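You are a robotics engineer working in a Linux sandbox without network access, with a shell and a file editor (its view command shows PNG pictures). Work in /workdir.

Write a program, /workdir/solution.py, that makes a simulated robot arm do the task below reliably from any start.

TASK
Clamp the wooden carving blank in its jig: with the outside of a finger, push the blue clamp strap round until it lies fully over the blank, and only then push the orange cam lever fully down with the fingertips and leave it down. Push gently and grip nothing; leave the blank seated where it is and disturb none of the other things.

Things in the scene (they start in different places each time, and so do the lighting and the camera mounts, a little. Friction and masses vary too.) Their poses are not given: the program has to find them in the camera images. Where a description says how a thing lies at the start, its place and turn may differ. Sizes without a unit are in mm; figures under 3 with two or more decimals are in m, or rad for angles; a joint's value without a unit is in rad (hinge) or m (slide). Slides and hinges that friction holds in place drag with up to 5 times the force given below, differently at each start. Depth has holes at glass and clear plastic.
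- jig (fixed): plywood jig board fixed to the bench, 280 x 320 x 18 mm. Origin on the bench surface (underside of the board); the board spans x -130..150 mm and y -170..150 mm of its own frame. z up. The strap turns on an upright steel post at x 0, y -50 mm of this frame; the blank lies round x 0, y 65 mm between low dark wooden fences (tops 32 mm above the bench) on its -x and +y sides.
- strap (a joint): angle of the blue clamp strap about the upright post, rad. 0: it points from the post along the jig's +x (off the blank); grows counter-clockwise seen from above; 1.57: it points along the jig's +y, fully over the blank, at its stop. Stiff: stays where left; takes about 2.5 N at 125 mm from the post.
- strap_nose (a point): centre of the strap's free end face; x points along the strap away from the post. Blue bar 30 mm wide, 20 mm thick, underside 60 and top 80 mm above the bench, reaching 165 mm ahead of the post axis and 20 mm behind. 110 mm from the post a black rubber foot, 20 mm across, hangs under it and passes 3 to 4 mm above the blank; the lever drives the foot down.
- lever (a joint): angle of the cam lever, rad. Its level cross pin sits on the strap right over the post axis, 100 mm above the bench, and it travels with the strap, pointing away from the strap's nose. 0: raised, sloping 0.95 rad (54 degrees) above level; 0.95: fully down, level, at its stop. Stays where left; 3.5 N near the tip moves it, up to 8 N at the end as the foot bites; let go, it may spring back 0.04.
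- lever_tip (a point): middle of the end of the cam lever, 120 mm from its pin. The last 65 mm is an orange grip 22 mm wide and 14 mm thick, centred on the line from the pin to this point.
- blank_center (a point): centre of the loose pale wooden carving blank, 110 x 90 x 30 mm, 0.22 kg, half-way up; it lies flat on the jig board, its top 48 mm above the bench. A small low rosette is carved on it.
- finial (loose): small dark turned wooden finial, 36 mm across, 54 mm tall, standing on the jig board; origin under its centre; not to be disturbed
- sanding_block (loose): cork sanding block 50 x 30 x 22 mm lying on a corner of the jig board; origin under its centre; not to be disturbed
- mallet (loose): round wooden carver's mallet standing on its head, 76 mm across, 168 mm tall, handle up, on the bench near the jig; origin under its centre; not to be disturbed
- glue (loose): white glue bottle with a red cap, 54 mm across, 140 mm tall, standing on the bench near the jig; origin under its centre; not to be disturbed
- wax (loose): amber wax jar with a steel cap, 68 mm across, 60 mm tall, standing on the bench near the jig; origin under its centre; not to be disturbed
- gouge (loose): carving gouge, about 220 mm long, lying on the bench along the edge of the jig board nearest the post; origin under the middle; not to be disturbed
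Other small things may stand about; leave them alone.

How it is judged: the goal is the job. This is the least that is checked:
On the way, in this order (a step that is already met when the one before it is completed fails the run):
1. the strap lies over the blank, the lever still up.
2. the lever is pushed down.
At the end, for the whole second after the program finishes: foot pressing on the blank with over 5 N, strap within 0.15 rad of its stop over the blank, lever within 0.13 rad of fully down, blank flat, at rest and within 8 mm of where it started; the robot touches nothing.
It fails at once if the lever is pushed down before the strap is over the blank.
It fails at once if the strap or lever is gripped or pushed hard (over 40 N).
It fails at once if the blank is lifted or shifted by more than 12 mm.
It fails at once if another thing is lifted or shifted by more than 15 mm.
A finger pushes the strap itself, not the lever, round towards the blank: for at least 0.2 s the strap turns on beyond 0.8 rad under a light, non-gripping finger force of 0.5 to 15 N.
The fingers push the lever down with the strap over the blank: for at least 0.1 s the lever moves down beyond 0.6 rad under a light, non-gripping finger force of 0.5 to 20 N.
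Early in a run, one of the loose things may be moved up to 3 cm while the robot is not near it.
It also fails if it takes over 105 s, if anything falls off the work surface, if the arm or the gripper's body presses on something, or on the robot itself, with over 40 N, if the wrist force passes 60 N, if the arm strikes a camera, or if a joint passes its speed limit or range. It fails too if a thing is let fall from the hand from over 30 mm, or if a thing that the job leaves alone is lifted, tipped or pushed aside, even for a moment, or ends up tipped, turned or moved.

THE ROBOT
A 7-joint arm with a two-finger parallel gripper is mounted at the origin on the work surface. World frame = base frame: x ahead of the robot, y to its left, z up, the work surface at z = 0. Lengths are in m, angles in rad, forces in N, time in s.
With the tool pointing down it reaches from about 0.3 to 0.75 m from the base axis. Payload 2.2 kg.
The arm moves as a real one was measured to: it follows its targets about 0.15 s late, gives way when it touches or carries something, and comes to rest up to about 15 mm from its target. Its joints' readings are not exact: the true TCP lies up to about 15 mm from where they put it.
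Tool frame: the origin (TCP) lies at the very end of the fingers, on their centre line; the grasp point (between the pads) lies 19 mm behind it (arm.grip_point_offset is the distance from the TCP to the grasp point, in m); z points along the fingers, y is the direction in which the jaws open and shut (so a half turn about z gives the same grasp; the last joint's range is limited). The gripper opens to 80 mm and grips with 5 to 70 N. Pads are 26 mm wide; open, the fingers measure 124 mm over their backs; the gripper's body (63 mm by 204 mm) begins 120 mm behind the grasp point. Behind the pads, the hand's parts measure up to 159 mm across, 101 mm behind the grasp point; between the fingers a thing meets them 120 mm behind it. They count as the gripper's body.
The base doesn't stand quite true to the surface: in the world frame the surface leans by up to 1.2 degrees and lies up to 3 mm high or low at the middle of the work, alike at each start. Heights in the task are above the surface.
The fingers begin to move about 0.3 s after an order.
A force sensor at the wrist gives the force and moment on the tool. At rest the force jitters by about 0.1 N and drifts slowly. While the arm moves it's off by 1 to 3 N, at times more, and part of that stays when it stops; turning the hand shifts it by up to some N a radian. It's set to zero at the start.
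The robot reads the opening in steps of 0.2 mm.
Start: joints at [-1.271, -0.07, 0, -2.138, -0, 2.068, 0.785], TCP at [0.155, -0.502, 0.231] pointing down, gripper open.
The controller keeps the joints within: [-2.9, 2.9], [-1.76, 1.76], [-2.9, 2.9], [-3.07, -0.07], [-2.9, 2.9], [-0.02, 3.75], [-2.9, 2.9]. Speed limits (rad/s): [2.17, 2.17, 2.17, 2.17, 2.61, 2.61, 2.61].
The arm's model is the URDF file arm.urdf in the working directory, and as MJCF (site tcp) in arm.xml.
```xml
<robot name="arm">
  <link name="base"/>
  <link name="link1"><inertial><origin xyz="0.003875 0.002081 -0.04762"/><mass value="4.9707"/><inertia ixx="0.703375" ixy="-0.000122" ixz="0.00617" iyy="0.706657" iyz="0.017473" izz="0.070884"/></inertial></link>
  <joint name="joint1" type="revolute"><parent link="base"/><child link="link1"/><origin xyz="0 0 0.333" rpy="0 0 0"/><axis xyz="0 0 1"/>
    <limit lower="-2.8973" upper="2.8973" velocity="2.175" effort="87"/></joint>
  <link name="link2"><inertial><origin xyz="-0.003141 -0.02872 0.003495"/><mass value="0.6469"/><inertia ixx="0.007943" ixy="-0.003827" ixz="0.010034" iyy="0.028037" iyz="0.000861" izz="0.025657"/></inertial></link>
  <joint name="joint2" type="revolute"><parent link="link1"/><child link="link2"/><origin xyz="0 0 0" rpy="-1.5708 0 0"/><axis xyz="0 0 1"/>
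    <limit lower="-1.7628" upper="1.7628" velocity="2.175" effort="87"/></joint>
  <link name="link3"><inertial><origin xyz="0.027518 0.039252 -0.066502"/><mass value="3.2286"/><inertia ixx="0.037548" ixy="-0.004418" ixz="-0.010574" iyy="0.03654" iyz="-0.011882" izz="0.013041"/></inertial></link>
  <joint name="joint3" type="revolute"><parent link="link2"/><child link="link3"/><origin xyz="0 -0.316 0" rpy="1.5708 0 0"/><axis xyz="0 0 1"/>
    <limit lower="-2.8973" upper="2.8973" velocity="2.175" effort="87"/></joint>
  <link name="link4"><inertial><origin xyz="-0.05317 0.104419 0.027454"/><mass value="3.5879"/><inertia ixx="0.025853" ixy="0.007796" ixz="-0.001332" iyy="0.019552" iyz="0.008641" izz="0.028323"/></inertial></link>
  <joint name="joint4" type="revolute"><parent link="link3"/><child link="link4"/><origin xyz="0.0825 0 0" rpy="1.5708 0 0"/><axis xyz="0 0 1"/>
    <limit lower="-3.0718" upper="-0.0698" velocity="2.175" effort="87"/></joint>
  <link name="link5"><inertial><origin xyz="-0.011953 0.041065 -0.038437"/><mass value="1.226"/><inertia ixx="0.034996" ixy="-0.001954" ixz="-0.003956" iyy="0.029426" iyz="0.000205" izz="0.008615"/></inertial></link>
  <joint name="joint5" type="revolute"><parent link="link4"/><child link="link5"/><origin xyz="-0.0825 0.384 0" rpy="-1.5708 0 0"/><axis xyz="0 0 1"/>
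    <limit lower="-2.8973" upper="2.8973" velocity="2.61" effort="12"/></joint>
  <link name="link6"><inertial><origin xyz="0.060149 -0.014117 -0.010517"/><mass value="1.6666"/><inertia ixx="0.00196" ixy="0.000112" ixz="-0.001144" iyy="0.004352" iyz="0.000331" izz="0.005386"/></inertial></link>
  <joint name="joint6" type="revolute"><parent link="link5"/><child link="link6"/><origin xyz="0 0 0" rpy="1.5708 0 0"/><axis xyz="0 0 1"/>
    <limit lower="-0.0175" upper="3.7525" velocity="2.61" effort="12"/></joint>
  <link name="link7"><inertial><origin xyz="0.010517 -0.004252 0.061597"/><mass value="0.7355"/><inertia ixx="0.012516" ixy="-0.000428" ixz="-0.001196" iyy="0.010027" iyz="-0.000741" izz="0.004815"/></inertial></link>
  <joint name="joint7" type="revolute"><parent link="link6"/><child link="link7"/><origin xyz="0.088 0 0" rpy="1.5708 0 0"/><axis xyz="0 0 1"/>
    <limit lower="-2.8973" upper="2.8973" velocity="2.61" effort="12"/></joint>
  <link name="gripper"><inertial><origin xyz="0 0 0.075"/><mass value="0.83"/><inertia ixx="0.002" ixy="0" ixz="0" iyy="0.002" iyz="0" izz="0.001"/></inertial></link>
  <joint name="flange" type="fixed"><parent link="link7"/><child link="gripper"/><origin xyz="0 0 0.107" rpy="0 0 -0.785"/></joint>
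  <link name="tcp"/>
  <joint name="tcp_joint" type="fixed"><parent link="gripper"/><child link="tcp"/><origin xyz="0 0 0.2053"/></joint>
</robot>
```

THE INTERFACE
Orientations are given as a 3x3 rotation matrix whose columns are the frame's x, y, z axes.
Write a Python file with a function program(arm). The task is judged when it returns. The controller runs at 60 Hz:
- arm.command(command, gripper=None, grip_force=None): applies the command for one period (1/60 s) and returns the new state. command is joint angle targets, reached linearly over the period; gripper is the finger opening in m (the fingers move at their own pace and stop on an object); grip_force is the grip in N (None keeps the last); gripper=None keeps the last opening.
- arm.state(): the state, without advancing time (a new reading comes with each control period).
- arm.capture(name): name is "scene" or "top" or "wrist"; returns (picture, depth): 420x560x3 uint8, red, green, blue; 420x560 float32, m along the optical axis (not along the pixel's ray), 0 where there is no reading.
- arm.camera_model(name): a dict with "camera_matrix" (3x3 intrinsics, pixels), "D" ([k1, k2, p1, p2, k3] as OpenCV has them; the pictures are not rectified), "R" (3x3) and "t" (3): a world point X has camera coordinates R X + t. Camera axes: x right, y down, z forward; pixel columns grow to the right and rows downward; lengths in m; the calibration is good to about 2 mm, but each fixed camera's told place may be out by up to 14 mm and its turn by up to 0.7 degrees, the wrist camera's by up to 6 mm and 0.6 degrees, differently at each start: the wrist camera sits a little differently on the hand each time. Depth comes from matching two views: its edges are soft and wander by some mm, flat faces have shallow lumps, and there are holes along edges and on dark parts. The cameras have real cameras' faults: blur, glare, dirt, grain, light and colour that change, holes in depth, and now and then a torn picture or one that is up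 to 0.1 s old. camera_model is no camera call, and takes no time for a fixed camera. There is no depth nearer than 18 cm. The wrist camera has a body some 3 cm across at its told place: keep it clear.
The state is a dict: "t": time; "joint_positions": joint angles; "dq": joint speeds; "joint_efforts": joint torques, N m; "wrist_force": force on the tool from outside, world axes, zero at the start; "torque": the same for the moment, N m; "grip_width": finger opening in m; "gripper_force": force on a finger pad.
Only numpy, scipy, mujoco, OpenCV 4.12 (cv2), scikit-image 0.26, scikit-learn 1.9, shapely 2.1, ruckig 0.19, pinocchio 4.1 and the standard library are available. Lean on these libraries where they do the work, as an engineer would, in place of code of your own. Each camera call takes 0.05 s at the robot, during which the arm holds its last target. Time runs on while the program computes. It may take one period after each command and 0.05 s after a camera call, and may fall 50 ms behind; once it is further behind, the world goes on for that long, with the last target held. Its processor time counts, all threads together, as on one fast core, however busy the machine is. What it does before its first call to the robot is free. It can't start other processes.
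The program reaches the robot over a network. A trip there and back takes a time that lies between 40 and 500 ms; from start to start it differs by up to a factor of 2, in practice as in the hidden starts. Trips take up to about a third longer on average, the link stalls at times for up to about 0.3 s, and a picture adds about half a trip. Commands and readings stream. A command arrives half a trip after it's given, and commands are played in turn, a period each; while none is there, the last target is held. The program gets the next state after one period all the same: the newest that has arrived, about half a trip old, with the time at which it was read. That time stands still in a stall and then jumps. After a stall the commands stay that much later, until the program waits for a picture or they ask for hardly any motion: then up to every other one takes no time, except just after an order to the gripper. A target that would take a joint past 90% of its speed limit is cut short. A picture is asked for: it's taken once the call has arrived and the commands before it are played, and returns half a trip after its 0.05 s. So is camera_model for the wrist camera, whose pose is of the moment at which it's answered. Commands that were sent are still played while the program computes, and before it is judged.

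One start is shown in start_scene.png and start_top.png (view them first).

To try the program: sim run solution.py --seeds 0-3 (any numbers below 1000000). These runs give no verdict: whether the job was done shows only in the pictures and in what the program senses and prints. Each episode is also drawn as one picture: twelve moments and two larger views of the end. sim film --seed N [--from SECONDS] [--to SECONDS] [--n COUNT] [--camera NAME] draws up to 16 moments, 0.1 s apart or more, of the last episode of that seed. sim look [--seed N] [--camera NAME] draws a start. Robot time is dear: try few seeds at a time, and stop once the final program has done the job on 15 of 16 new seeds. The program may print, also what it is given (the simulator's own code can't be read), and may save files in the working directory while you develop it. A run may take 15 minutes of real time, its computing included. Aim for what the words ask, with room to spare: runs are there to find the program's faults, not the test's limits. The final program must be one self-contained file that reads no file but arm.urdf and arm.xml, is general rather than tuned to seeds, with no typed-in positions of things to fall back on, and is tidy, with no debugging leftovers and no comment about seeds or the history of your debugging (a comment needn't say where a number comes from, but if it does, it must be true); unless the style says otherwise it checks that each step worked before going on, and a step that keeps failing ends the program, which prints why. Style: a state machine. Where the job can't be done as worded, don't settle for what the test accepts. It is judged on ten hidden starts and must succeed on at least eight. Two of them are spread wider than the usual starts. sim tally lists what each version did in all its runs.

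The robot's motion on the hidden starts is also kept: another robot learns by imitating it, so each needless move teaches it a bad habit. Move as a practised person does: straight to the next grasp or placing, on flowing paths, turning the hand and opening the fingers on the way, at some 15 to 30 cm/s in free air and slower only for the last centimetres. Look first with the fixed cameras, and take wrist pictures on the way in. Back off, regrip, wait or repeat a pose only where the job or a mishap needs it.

View /workdir/start_scene.png

View /workdir/start_top.png

```bash
cd /workdir; ls -la; cat arm.xml; sim --help; nproc
```

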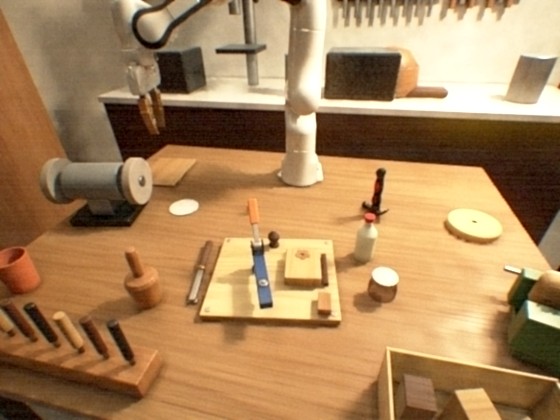

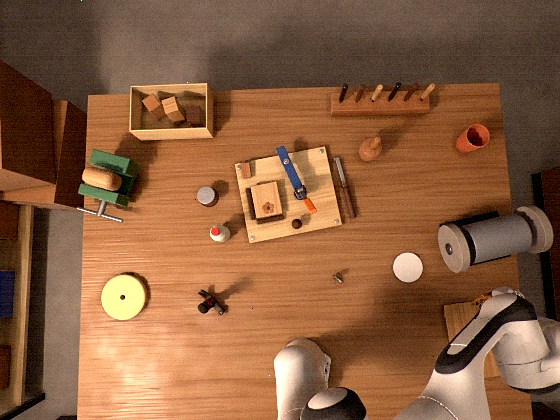

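```text
total 784
drwxr-xr-x  3 agent agent   4096 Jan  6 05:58 .
drwxr-xr-x 23 root  root    4096 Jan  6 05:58 ..
-rw-r--r--  1 agent agent   3568 Jan  1  1970 arm.urdf
-rw-r--r--  1 agent agent   2539 Jan  1  1970 arm.xml
drwxr-xr-x  2 agent agent   4096 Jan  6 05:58 pics
-rw-r--r--  1 agent agent 308987 Jan  1  1970 start_scene.png
-rw-r--r--  1 agent agent 469787 Jan  1  1970 start_top.png
<mujoco model="arm">
  <compiler angle="radian" eulerseq="XYZ"/>
  <worldbody>
    <body name="link1" pos="0 0 0.333" euler="0 0 0">
      <joint name="joint1" axis="0 0 1" range="-2.8973 2.8973" armature="0.178"/>
      <inertial pos="0.003875 0.002081 -0.04762" mass="4.9707" fullinertia="0.703375 0.706657 0.070884 -0.000122 0.00617 0.017473"/>
      <body name="link2" pos="0 0 0" euler="-1.5708 0 0">
        <joint name="joint2" axis="0 0 1" range="-1.7628 1.7628" armature="0.224"/>
        <inertial pos="-0.003141 -0.02872 0.003495" mass="0.6469" fullinertia="0.007943 0.028037 0.025657 -0.003827 0.010034 0.000861"/>
        <body name="link3" pos="0 -0.316 0" euler="1.5708 0 0">
          <joint name="joint3" axis="0 0 1" range="-2.8973 2.8973" armature="0.163"/>
          <inertial pos="0.027518 0.039252 -0.066502" mass="3.2286" fullinertia="0.037548 0.03654 0.013041 -0.004418 -0.010574 -0.011882"/>
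          <body name="link4" pos="0.0825 0 0" euler="1.5708 0 0">
            <joint name="joint4" axis="0 0 1" range="-3.0718 -0.0698" armature="0.0147"/>
            <inertial pos="-0.05317 0.104419 0.027454" mass="3.5879" fullinertia="0.025853 0.019552 0.028323 0.007796 -0.001332 0.008641"/>
            <body name="link5" pos="-0.0825 0.384 0" euler="-1.5708 0 0">
              <joint name="joint5" axis="0 0 1" range="-2.8973 2.8973" armature="0.0793"/>
              <inertial pos="-0.011953 0.041065 -0.038437" mass="1.226" fullinertia="0.034996 0.029426 0.008615 -0.001954 -0.003956 0.000205"/>
              <body name="link6" pos="0 0 0" euler="1.5708 0 0">
                <joint name="joint6" axis="0 0 1" range="-0.0175 3.7525" armature="0.0414"/>
                <inertial pos="0.060149 -0.014117 -0.010517" mass="1.6666" fullinertia="0.00196 0.004352 0.005386 0.000112 -0.001144 0.000331"/>
                <body name="link7" pos="0.088 0 0" euler="1.5708 0 0">
                  <joint name="joint7" axis="0 0 1" range="-2.8973 2.8973" armature="0.0268"/>
                  <inertial pos="0.010517 -0.004252 0.061597" mass="0.7355" fullinertia="0.012516 0.010027 0.004815 -0.000428 -0.001196 -0.000741"/>
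                  <body name="gripper" pos="0 0 0.107" euler="0 0 -0.785">
                    <inertial pos="0 0 0.075" mass="0.83" diaginertia="0.002 0.002 0.001"/>
                    <site name="tcp" pos="0 0 0.2053"/>
                  </body>
                </body>
              </body>
            </body>
          </body>
        </body>
      </body>
    </body>
  </worldbody>
</mujoco>usage: sim [-h] {run,look,film,tally} ...

positional arguments:
  {run,look,film,tally}

options:
  -h, --help            show this help message and exit
4
```

```bash
cd /workdir; sim run --help; sim look --help; sim film --help; sim tally; for s in 0 1 2; do sim look --seed $s; done; ls pics
```

```text
usage: sim run [-h] [--seeds SEEDS] [--film] program

positional arguments:
  program

options:
  -h, --help     show this help message and exit
  --seeds SEEDS
  --film
usage: sim look [-h] [--seed SEED] [--camera CAMERA]

options:
  -h, --help       show this help message and exit
  --seed SEED
  --camera CAMERA
usage: sim film [-h] [--seed SEED] [--from START] [--to STOP] [--n N]
                [--camera CAMERA]

options:
  -h, --help       show this help message and exit
  --seed SEED
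  --from START
  --to STOP
  --n N
  --camera CAMERA
no runs yet
picture: /workdir/pics/look_1.png
picture: /workdir/pics/look_2.png
picture: /workdir/pics/look_3.png
look_1.png
look_2.png
look_3.png
```

View /workdir/pics/look_1.png

View /workdir/pics/look_2.png

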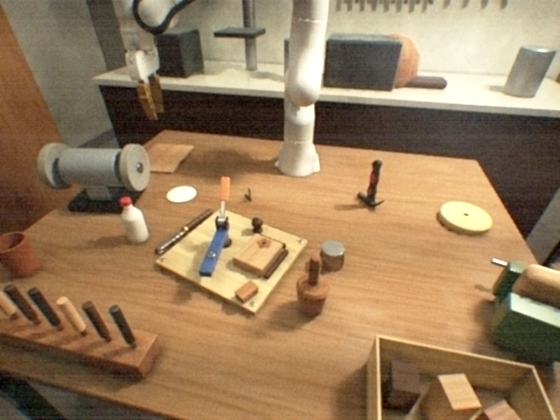

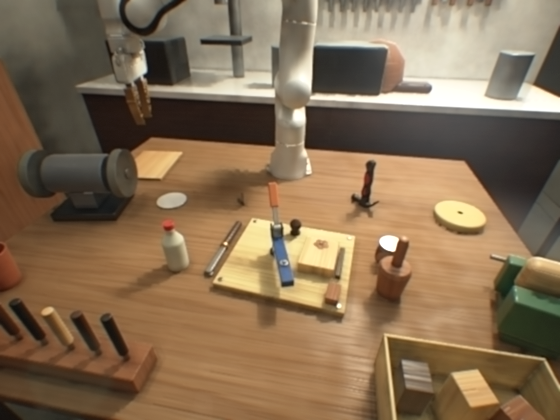

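```bash
cd /workdir; mkdir -p data dev; cat > dev/grab.py <<'E'
import numpy as np, pickle, glob, time
def program(arm):
    d={}
    for n in ("top","scene","wrist"):
        t=arm.state()['t']
        d[n]=[arm.capture(n),arm.capture(n),arm.camera_model(n)]
        print(n,t,arm.state()['t'])
    d['state']=arm.state()
    k=len(glob.glob('/workdir/data/g*.pkl'))
    import hashlib
    h=hashlib.md5(np.asarray(d['top'][2]['t']).tobytes()).hexdigest()[:6]
    pickle.dump(d,open(f'data/g_{h}.pkl','wb'))
    print(h,d['state'],[d[n][2] for n in ("top","scene","wrist")])
E
time sim run dev/grab.py --seeds 0-1; ls data pics
```

```text
seed 0: ran (4.47 s)
  peaks (forces smoothed over 0.04 s; joint_speed as a share of its limit): {'wrist_N': 0.06, 'joint_speed': 0.0}
  printed:
    top 0.0 0.8333
    scene 0.8333 1.7667
    wrist 1.7667 2.9917
    a57f43 {'t': 2.9917, 'joint_positions': array([-1.27099847e+00, -7.08469528e-02, -2.33084256e-06, -2.14015533e+00,
           -3.22812676e-06,  2.06794698e+00,  7.84992008e-01]), 'dq': array([ 0.00231902, -0.0029381 , -0.00155187,  0.00012245,  0.00157071,
           -0.00151239, -0.00063684]), 'joint_efforts': array([ 1.21634435e-02, -2.73969060e+01, -4.69158768e-02,  2.30645846e+01,
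            5.72573403e-01,  2.50479544e+00,  9.92484471e-03]), 'wrist_force': array([ 0.03509534, -0.01108561, -0.11405495]), 'torque': array([-0.0027475 ,  0.0024097 ,  0.00185545]), 'gripper_force': 0.0, 'grip_width': 0.080541} [{'camera_matrix': array([[377.475     ,   0.        , 287.94083333],
           [  0.        , 377.06666667, 210.025     ],
           [  0.        ,   0.        ,   1.        ]]), 'D': array([-5.457e-02,  6.415e-02,  2.800e-04, -1.000e-05, -2.073e-02]), 'R': array([[-0.01304329, -0.99984517, -0.01181109],
           [-0.99237923,  0.01439153, -0.12237793],
           [ 0.12252896,  0.01012487, -0.99241329]]), 't': array([0.03470955, 0.50761952, 1.21441355])}, {'camera_matrix': array([[305.98166667,   0.        , 280.67833333],
           [  0.        , 305.795     , 213.79333333],
           [  0.        ,   0.        ,   1.        ]]), 'D': array([0., 0., 0., 0., 0.]), 'R': array([[-0.21859063,  0.97544991,  0.02675085],
           [ 0.57853762,  0.15162447, -0.80143886],
           [-0.78581955, -0.15971065, -0.59747816]]), 't': array([ 0.0607011 , -0.17605083,  1.27878393])}, {'camera_matrix': array([[370.06666667,   0.        , 279.15      ],
           [  0.        , 370.06666667, 204.13333333],
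           [  0.        ,   0.        ,   1.        ]]), 'D': array([0.0232, 0.    , 0.    , 0.    , 0.    ]), 'R': array([[-9.55185025e-01, -2.96008236e-01,  8.31383183e-04],
           [-2.83995513e-01,  9.17206142e-01,  2.79426987e-01],
           [-8.34752395e-02,  2.66668365e-01, -9.60166583e-01]]), 't': array([0.00413307, 0.46682377, 0.5686334 ])}]
seed 1: ran (5.83 s)
  peaks (forces smoothed over 0.04 s; joint_speed as a share of its limit): {'wrist_N': 0.06, 'joint_speed': 0.0}
  printed:
    top 0.0 1.1833
    scene 1.1833 2.5667
    wrist 2.5667 4.2667
    27c6f9 {'t': 4.2667, 'joint_positions': array([-1.27100162e+00, -7.08505276e-02, -4.09630410e-06, -2.14015473e+00,
           -5.64540642e-06,  2.06795538e+00,  7.85011269e-01]), 'dq': array([-0.00021673, -0.00386107,  0.00352313,  0.00472479, -0.002073  ,
            0.00360262, -0.00311008]), 'joint_efforts': array([ 1.63830032e-02, -2.73814043e+01, -7.14177884e-02,  2.30757375e+01,
            5.80416854e-01,  2.49394223e+00,  4.66839529e-03]), 'wrist_force': array([-0.12229618,  0.11573642,  0.0404273 ]), 'torque': array([ 0.00101817,  0.00072359, -0.00569995]), 'gripper_force': 0.0, 'grip_width': 0.080541} [{'camera_matrix': array([[377.475     ,   0.        , 287.94083333],
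           [  0.        , 377.06666667, 210.025     ],
           [  0.        ,   0.        ,   1.        ]]), 'D': array([-5.457e-02,  6.415e-02,  2.800e-04, -1.000e-05, -2.073e-02]), 'R': array([[-0.01981034, -0.99956522, -0.02183843],
           [-0.99101581,  0.02252122, -0.13183494],
           [ 0.13226945,  0.01903054, -0.9910311 ]]), 't': array([0.06300014, 0.49360183, 1.22731482])}, {'camera_matrix': array([[305.98166667,   0.        , 280.67833333],
           [  0.        , 305.795     , 213.79333333],
           [  0.        ,   0.        ,   1.        ]]), 'D': array([0., 0., 0., 0., 0.]), 'R': array([[-0.17686291,  0.98392139,  0.02486383],
           [ 0.56420141,  0.12205169, -0.81656607],
           [-0.8064715 , -0.13039204, -0.57671626]]), 't': array([ 0.03407146, -0.18447681,  1.25971405])}, {'camera_matrix': array([[370.06666667,   0.        , 279.15      ],
           [  0.        , 370.06666667, 204.13333333],
           [  0.        ,   0.        ,   1.        ]]), 'D': array([0.0232, 0.    , 0.    , 0.    , 0.    ]), 'R': array([[-9.55185047e-01, -2.96008166e-01,  8.31362355e-04],
           [-2.83995441e-01,  9.17206130e-01,  2.79427102e-01],
           [-8.34752345e-02,  2.66668486e-01, -9.60166550e-01]]), 't': array([0.00413406, 0.46682357, 0.56863434])}]
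2 run
data:
g_27c6f9.pkl
g_a57f43.pkl

pics:
look_1.png
look_2.png
look_3.png

real	0m8.787s
user	0m0.035s
sys	0m0.004s
```

```bash
cd /workdir; sed -i "s/print(h,d\['state'\].*/print(h)/; /print(n,t/d" dev/grab.py; sim run dev/grab.py --seeds 2-11 | grep -v peaks; cat > dev/show.py <<'E'
import pickle,glob,cv2,numpy as np,os
fs=sorted(glob.glob('data/g_*.pkl'),key=os.path.getmtime)
ims=[pickle.load(open(f,'rb'))['top'][0][0][70:310,130:450] for f in fs]
im=np.vstack([np.hstack(ims[i:i+4]) for i in range(0,12,4)])
cv2.imwrite('pics/m.png',cv2.resize(im,None,fx=1.3,fy=1.3)[:,:,::-1])
d=pickle.load(open(fs[0],'rb'))
rows=[]
for n in ('top','scene','wrist'):
    rgb,dep=d[n][0]
    c=cv2.applyColorMap((dep*1000%256).astype(np.uint8),cv2.COLORMAP_TURBO);c[dep==0]=0
    rows.append(np.hstack([rgb[:,:,::-1],c]))
cv2.imwrite('pics/d.png',np.vstack(rows))
E
python3 dev/show.py
```

View /workdir/pics/m.png

View /workdir/pics/d.png

```text
seed 2: ran (6.05 s)
  printed:
    874665
seed 3: ran (5.52 s)
  printed:
    a70829
seed 4: ran (4.88 s)
  printed:
    85c859
seed 5: ran (6.18 s)
  printed:
    adefc1
seed 6: ran (5.17 s)
  printed:
    295b7c
seed 7: ran (4.52 s)
  printed:
    cfc67e
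seed 8: ran (6.7 s)
  printed:
    2e4aae
seed 9: ran (4.78 s)
  printed:
    1b6d76
seed 10: ran (4.63 s)
  printed:
    3e7138
seed 11: ran (5.63 s)
  printed:
    850c45
10 run
```

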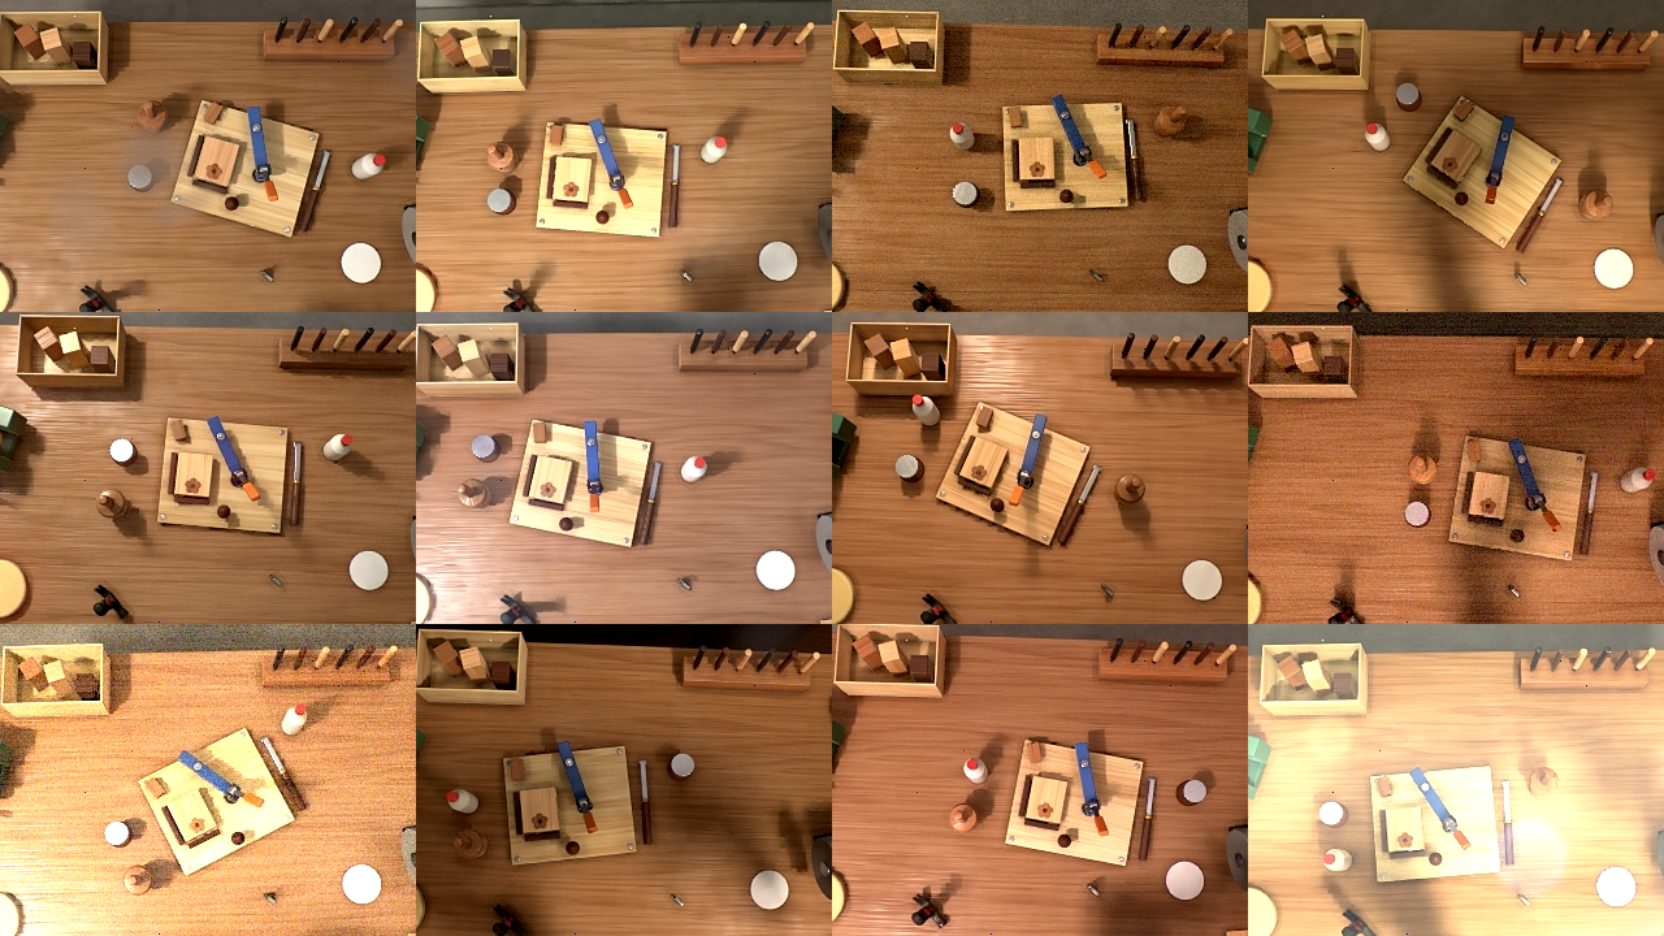

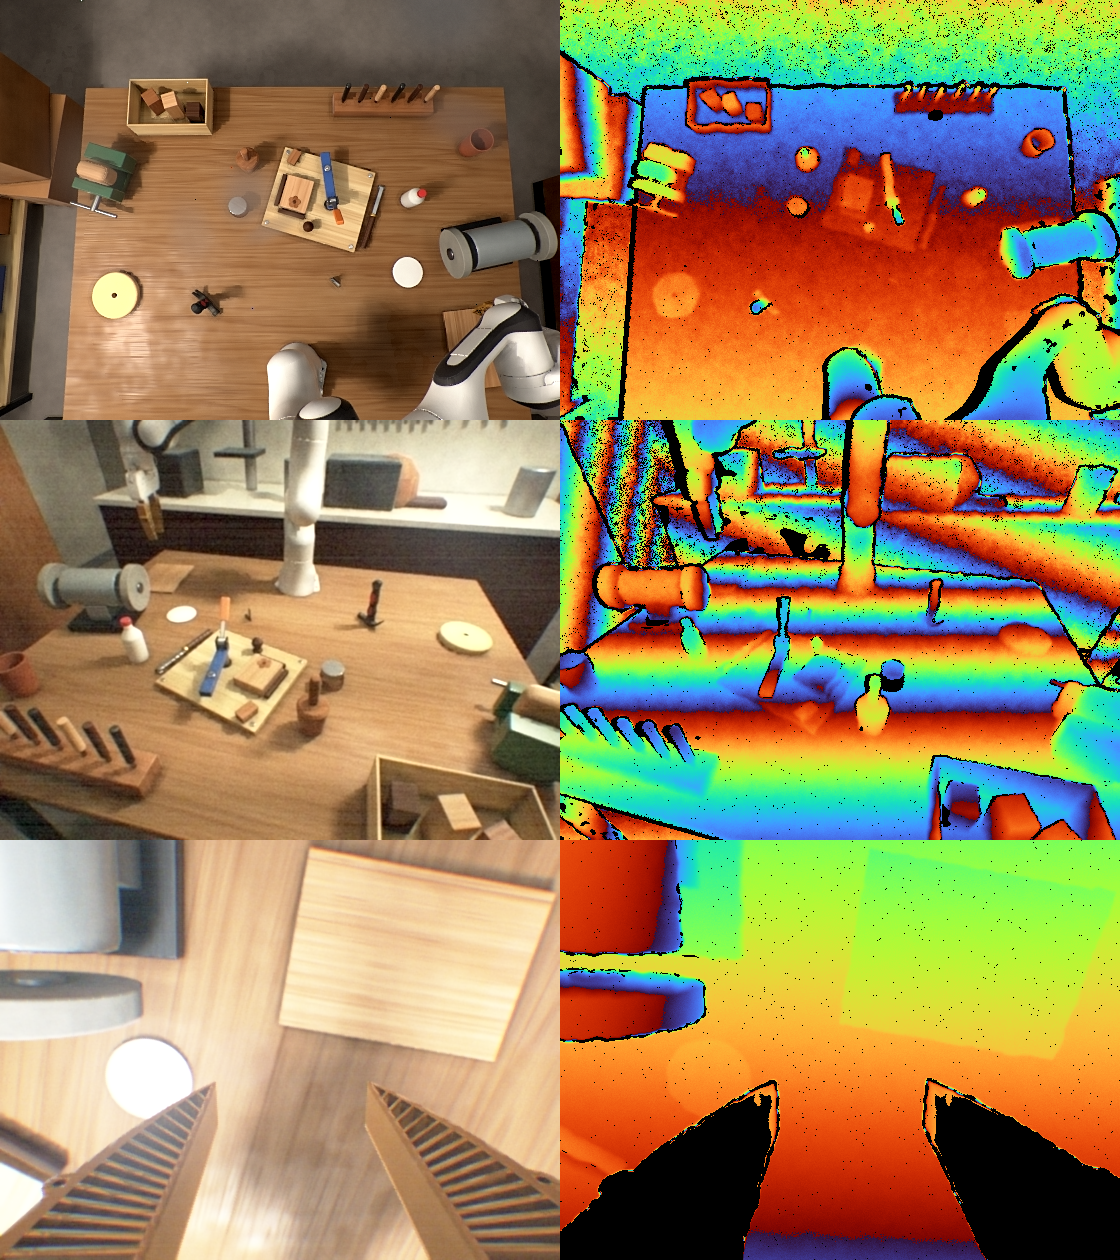

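```bash
cd /workdir; cat > dev/geo.py <<'E'
import pickle,glob,cv2,numpy as np,os,mujoco
np.set_printoptions(precision=4,suppress=True)
fs=sorted(glob.glob('data/g_*.pkl'),key=os.path.getmtime)
D=[pickle.load(open(f,'rb')) for f in fs]
m=mujoco.MjModel.from_xml_path('arm.xml');dd=mujoco.MjData(m)
def cloud(dep,cam):
    v,u=np.mgrid[:420,:560]
    n=cv2.undistortPoints(np.stack([u,v],-1).reshape(-1,1,2).astype(float),cam['camera_matrix'],cam['D']).reshape(420,560,2)
    X=np.dstack([n*dep[...,None],dep]); return (X-cam['t'])@cam['R']
ims=[];hs=[]
for i,d in enumerate(D):
    dd.qpos[:]=d['state']['joint_positions'];mujoco.mj_kinematics(m,dd)
    p=dd.site_xpos[0].copy();R=dd.site_xmat[0].reshape(3,3).copy();c=d['wrist'][2]
    if i<3: print(R.T@(-c['R'].T@c['t']-p),'\n',R.T@c['R'].T)
    rgb,dep=d['wrist'][0]
    X=(cloud(dep,c)-p)@R
    im=rgb[200:340,160:440,::-1].copy()
    im=cv2.resize(im,None,fx=2,fy=2,interpolation=cv2.INTER_CUBIC)
    for x in(-.013,0,.013):
      for y in (-.04,.04):
        w=p+R@[x,y,0];k=c['camera_matrix']@(c['R']@w+c['t']);k=k[:2]/k[2]
        cv2.circle(im,(int((k[0]-160)*2+1),int((k[1]-200)*2+1)),2,(0,255,0),-1)
    ims.append(im)
    s=(dep>0)&(dep<.215)&(abs(X[...,1])<.07)
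    for sg in(-1,1):
        Y=X[s&(X[...,1]*sg>0)]
        print(i,len(Y),np.percentile(Y,[3,50,97],axis=0).T.ravel()*1000 if len(Y) else '')
    W=cloud(d['top'][0][1],d['top'][2]);ok=d['top'][0][1]>0
    if i<2:
        H=np.zeros((300,400));a=((1.0-W[ok][:,0])/.004).astype(int);b=((.8-W[ok][:,1])/.004).astype(int);k=(a>=0)&(a<300)&(b>=0)&(b<400)
        np.maximum.at(H,(a[k],b[k]),W[ok][k,2]);hs.append(cv2.resize(cv2.applyColorMap(np.clip(H/.256*255,0,255).astype(np.uint8),cv2.COLORMAP_TURBO),None,fx=2,fy=2,interpolation=0))
        print('grinder',np.percentile(H[130:190,300:370],[90,99,100]))
cv2.imwrite('pics/m.png',np.vstack([np.hstack(ims[i:i+3]) for i in range(0,12,3)]))
cv2.imwrite('pics/d.png',np.hstack(hs))
E
python3 dev/geo.py
```

View /workdir/pics/m.png

View /workdir/pics/d.png

```text
[ 0.0827 -0.0049 -0.1852] 
 [[ 0.0007 -0.9605 -0.2781]
 [ 1.      0.0004  0.001 ]
 [-0.0008 -0.2781  0.9605]]
0 550 [-29.0581   2.551    9.289  -56.7045 -40.0886 -37.9493 -22.6209 -14.2294
   4.7523]
0 746 [-25.1432   1.2415   9.3594  41.4339  42.5311  60.2889 -23.5762 -13.9698
   5.0768]
grinder [0.1827 0.4178 0.5886]
[ 0.0827 -0.0049 -0.1852] 
 [[ 0.0007 -0.9605 -0.2781]
 [ 1.      0.0005  0.001 ]
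 [-0.0008 -0.2781  0.9605]]
1 640 [-31.372    3.7327   9.354  -57.1917 -45.2027 -43.4308 -23.1635 -13.842
   3.6857]
1 666 [-27.5317   4.7388  10.442   35.2116  37.4681  50.9491 -22.8437 -14.8475
   3.1361]
grinder [0.1719 0.1902 0.5449]
[ 0.0827 -0.0049 -0.1852] 
 [[ 0.0007 -0.9605 -0.2781]
 [ 1.      0.0004  0.001 ]
 [-0.0008 -0.2781  0.9605]]
2 667 [-36.6403   2.7819   7.3971 -52.3389 -40.4639 -38.0138 -24.0859 -14.1555
   3.186 ]
2 792 [-21.5986   2.1476   7.3739  41.0319  42.4144  59.0661 -23.6191 -13.56
   5.521 ]
3 621 [-26.2857   8.182   13.9395 -59.3316 -41.1254 -38.9453 -22.5855 -11.9476
   8.1058]
3 785 [-24.9226   6.9146  13.7015  39.4805  41.1679  59.2213 -22.272  -12.1981
   6.7218]
4 433 [-28.6519   3.9177  12.4649 -54.274  -41.2279 -39.342  -23.2095 -13.8504
   5.9842]
4 607 [-29.3029   3.2676  12.5282  39.8249  41.0141  57.1567 -23.2622 -13.5943
   3.3332]
5 639 [-20.0177  11.6572  16.5684 -52.8413 -40.0001 -37.9956 -21.9939 -11.4982
   7.2119]
5 757 [-16.5832   8.8148  16.4171  41.3831  42.2532  57.8319 -21.1744 -11.694
   6.922 ]
6 606 [-35.0138   5.2161  11.3291 -57.5867 -42.895  -40.9773 -23.6694 -13.6235
   6.1181]
6 632 [-23.1561   4.3148  12.1337  38.5067  39.6073  56.6518 -22.5771 -14.0408
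   4.0364]
7 416 [-25.0854   3.3126  12.0743 -61.82   -39.7114 -38.1578 -22.946  -13.5114
   7.1287]
7 497 [-30.5162   0.3546  12.2441  41.7945  42.7666  56.1038 -23.481  -14.4297
   1.7676]
8 459 [-23.3307   5.4001  12.9364 -56.2503 -38.7938 -36.8659 -21.949  -13.694
   5.5978]
8 577 [-23.7883   4.7489  12.8502  41.7132  43.118   61.8637 -22.6836 -13.6201
   4.126 ]
9 592 [-28.2914   4.4489  10.7284 -61.2405 -42.9048 -40.8575 -22.6847 -13.6844
   4.4338]
9 620 [-26.6698   3.7173  10.7236  37.7206  39.6574  58.0205 -23.4198 -14.1577
   4.0553]
10 701 [-30.65     3.5766   8.4741 -58.4789 -45.0623 -43.4896 -23.8029 -13.2863
   4.5333]
10 851 [-31.7539   2.8145   9.0142  35.7269  37.0983  55.4391 -23.3034 -12.2147
   6.8024]
11 685 [-24.0246   3.5887   7.8452 -54.2814 -39.1143 -37.3175 -23.9727 -13.4934
   4.4086]
11 821 [-30.5993   1.2624   7.6907  41.8346  43.6883  60.3295 -24.0738 -14.0721
   4.8094]
```

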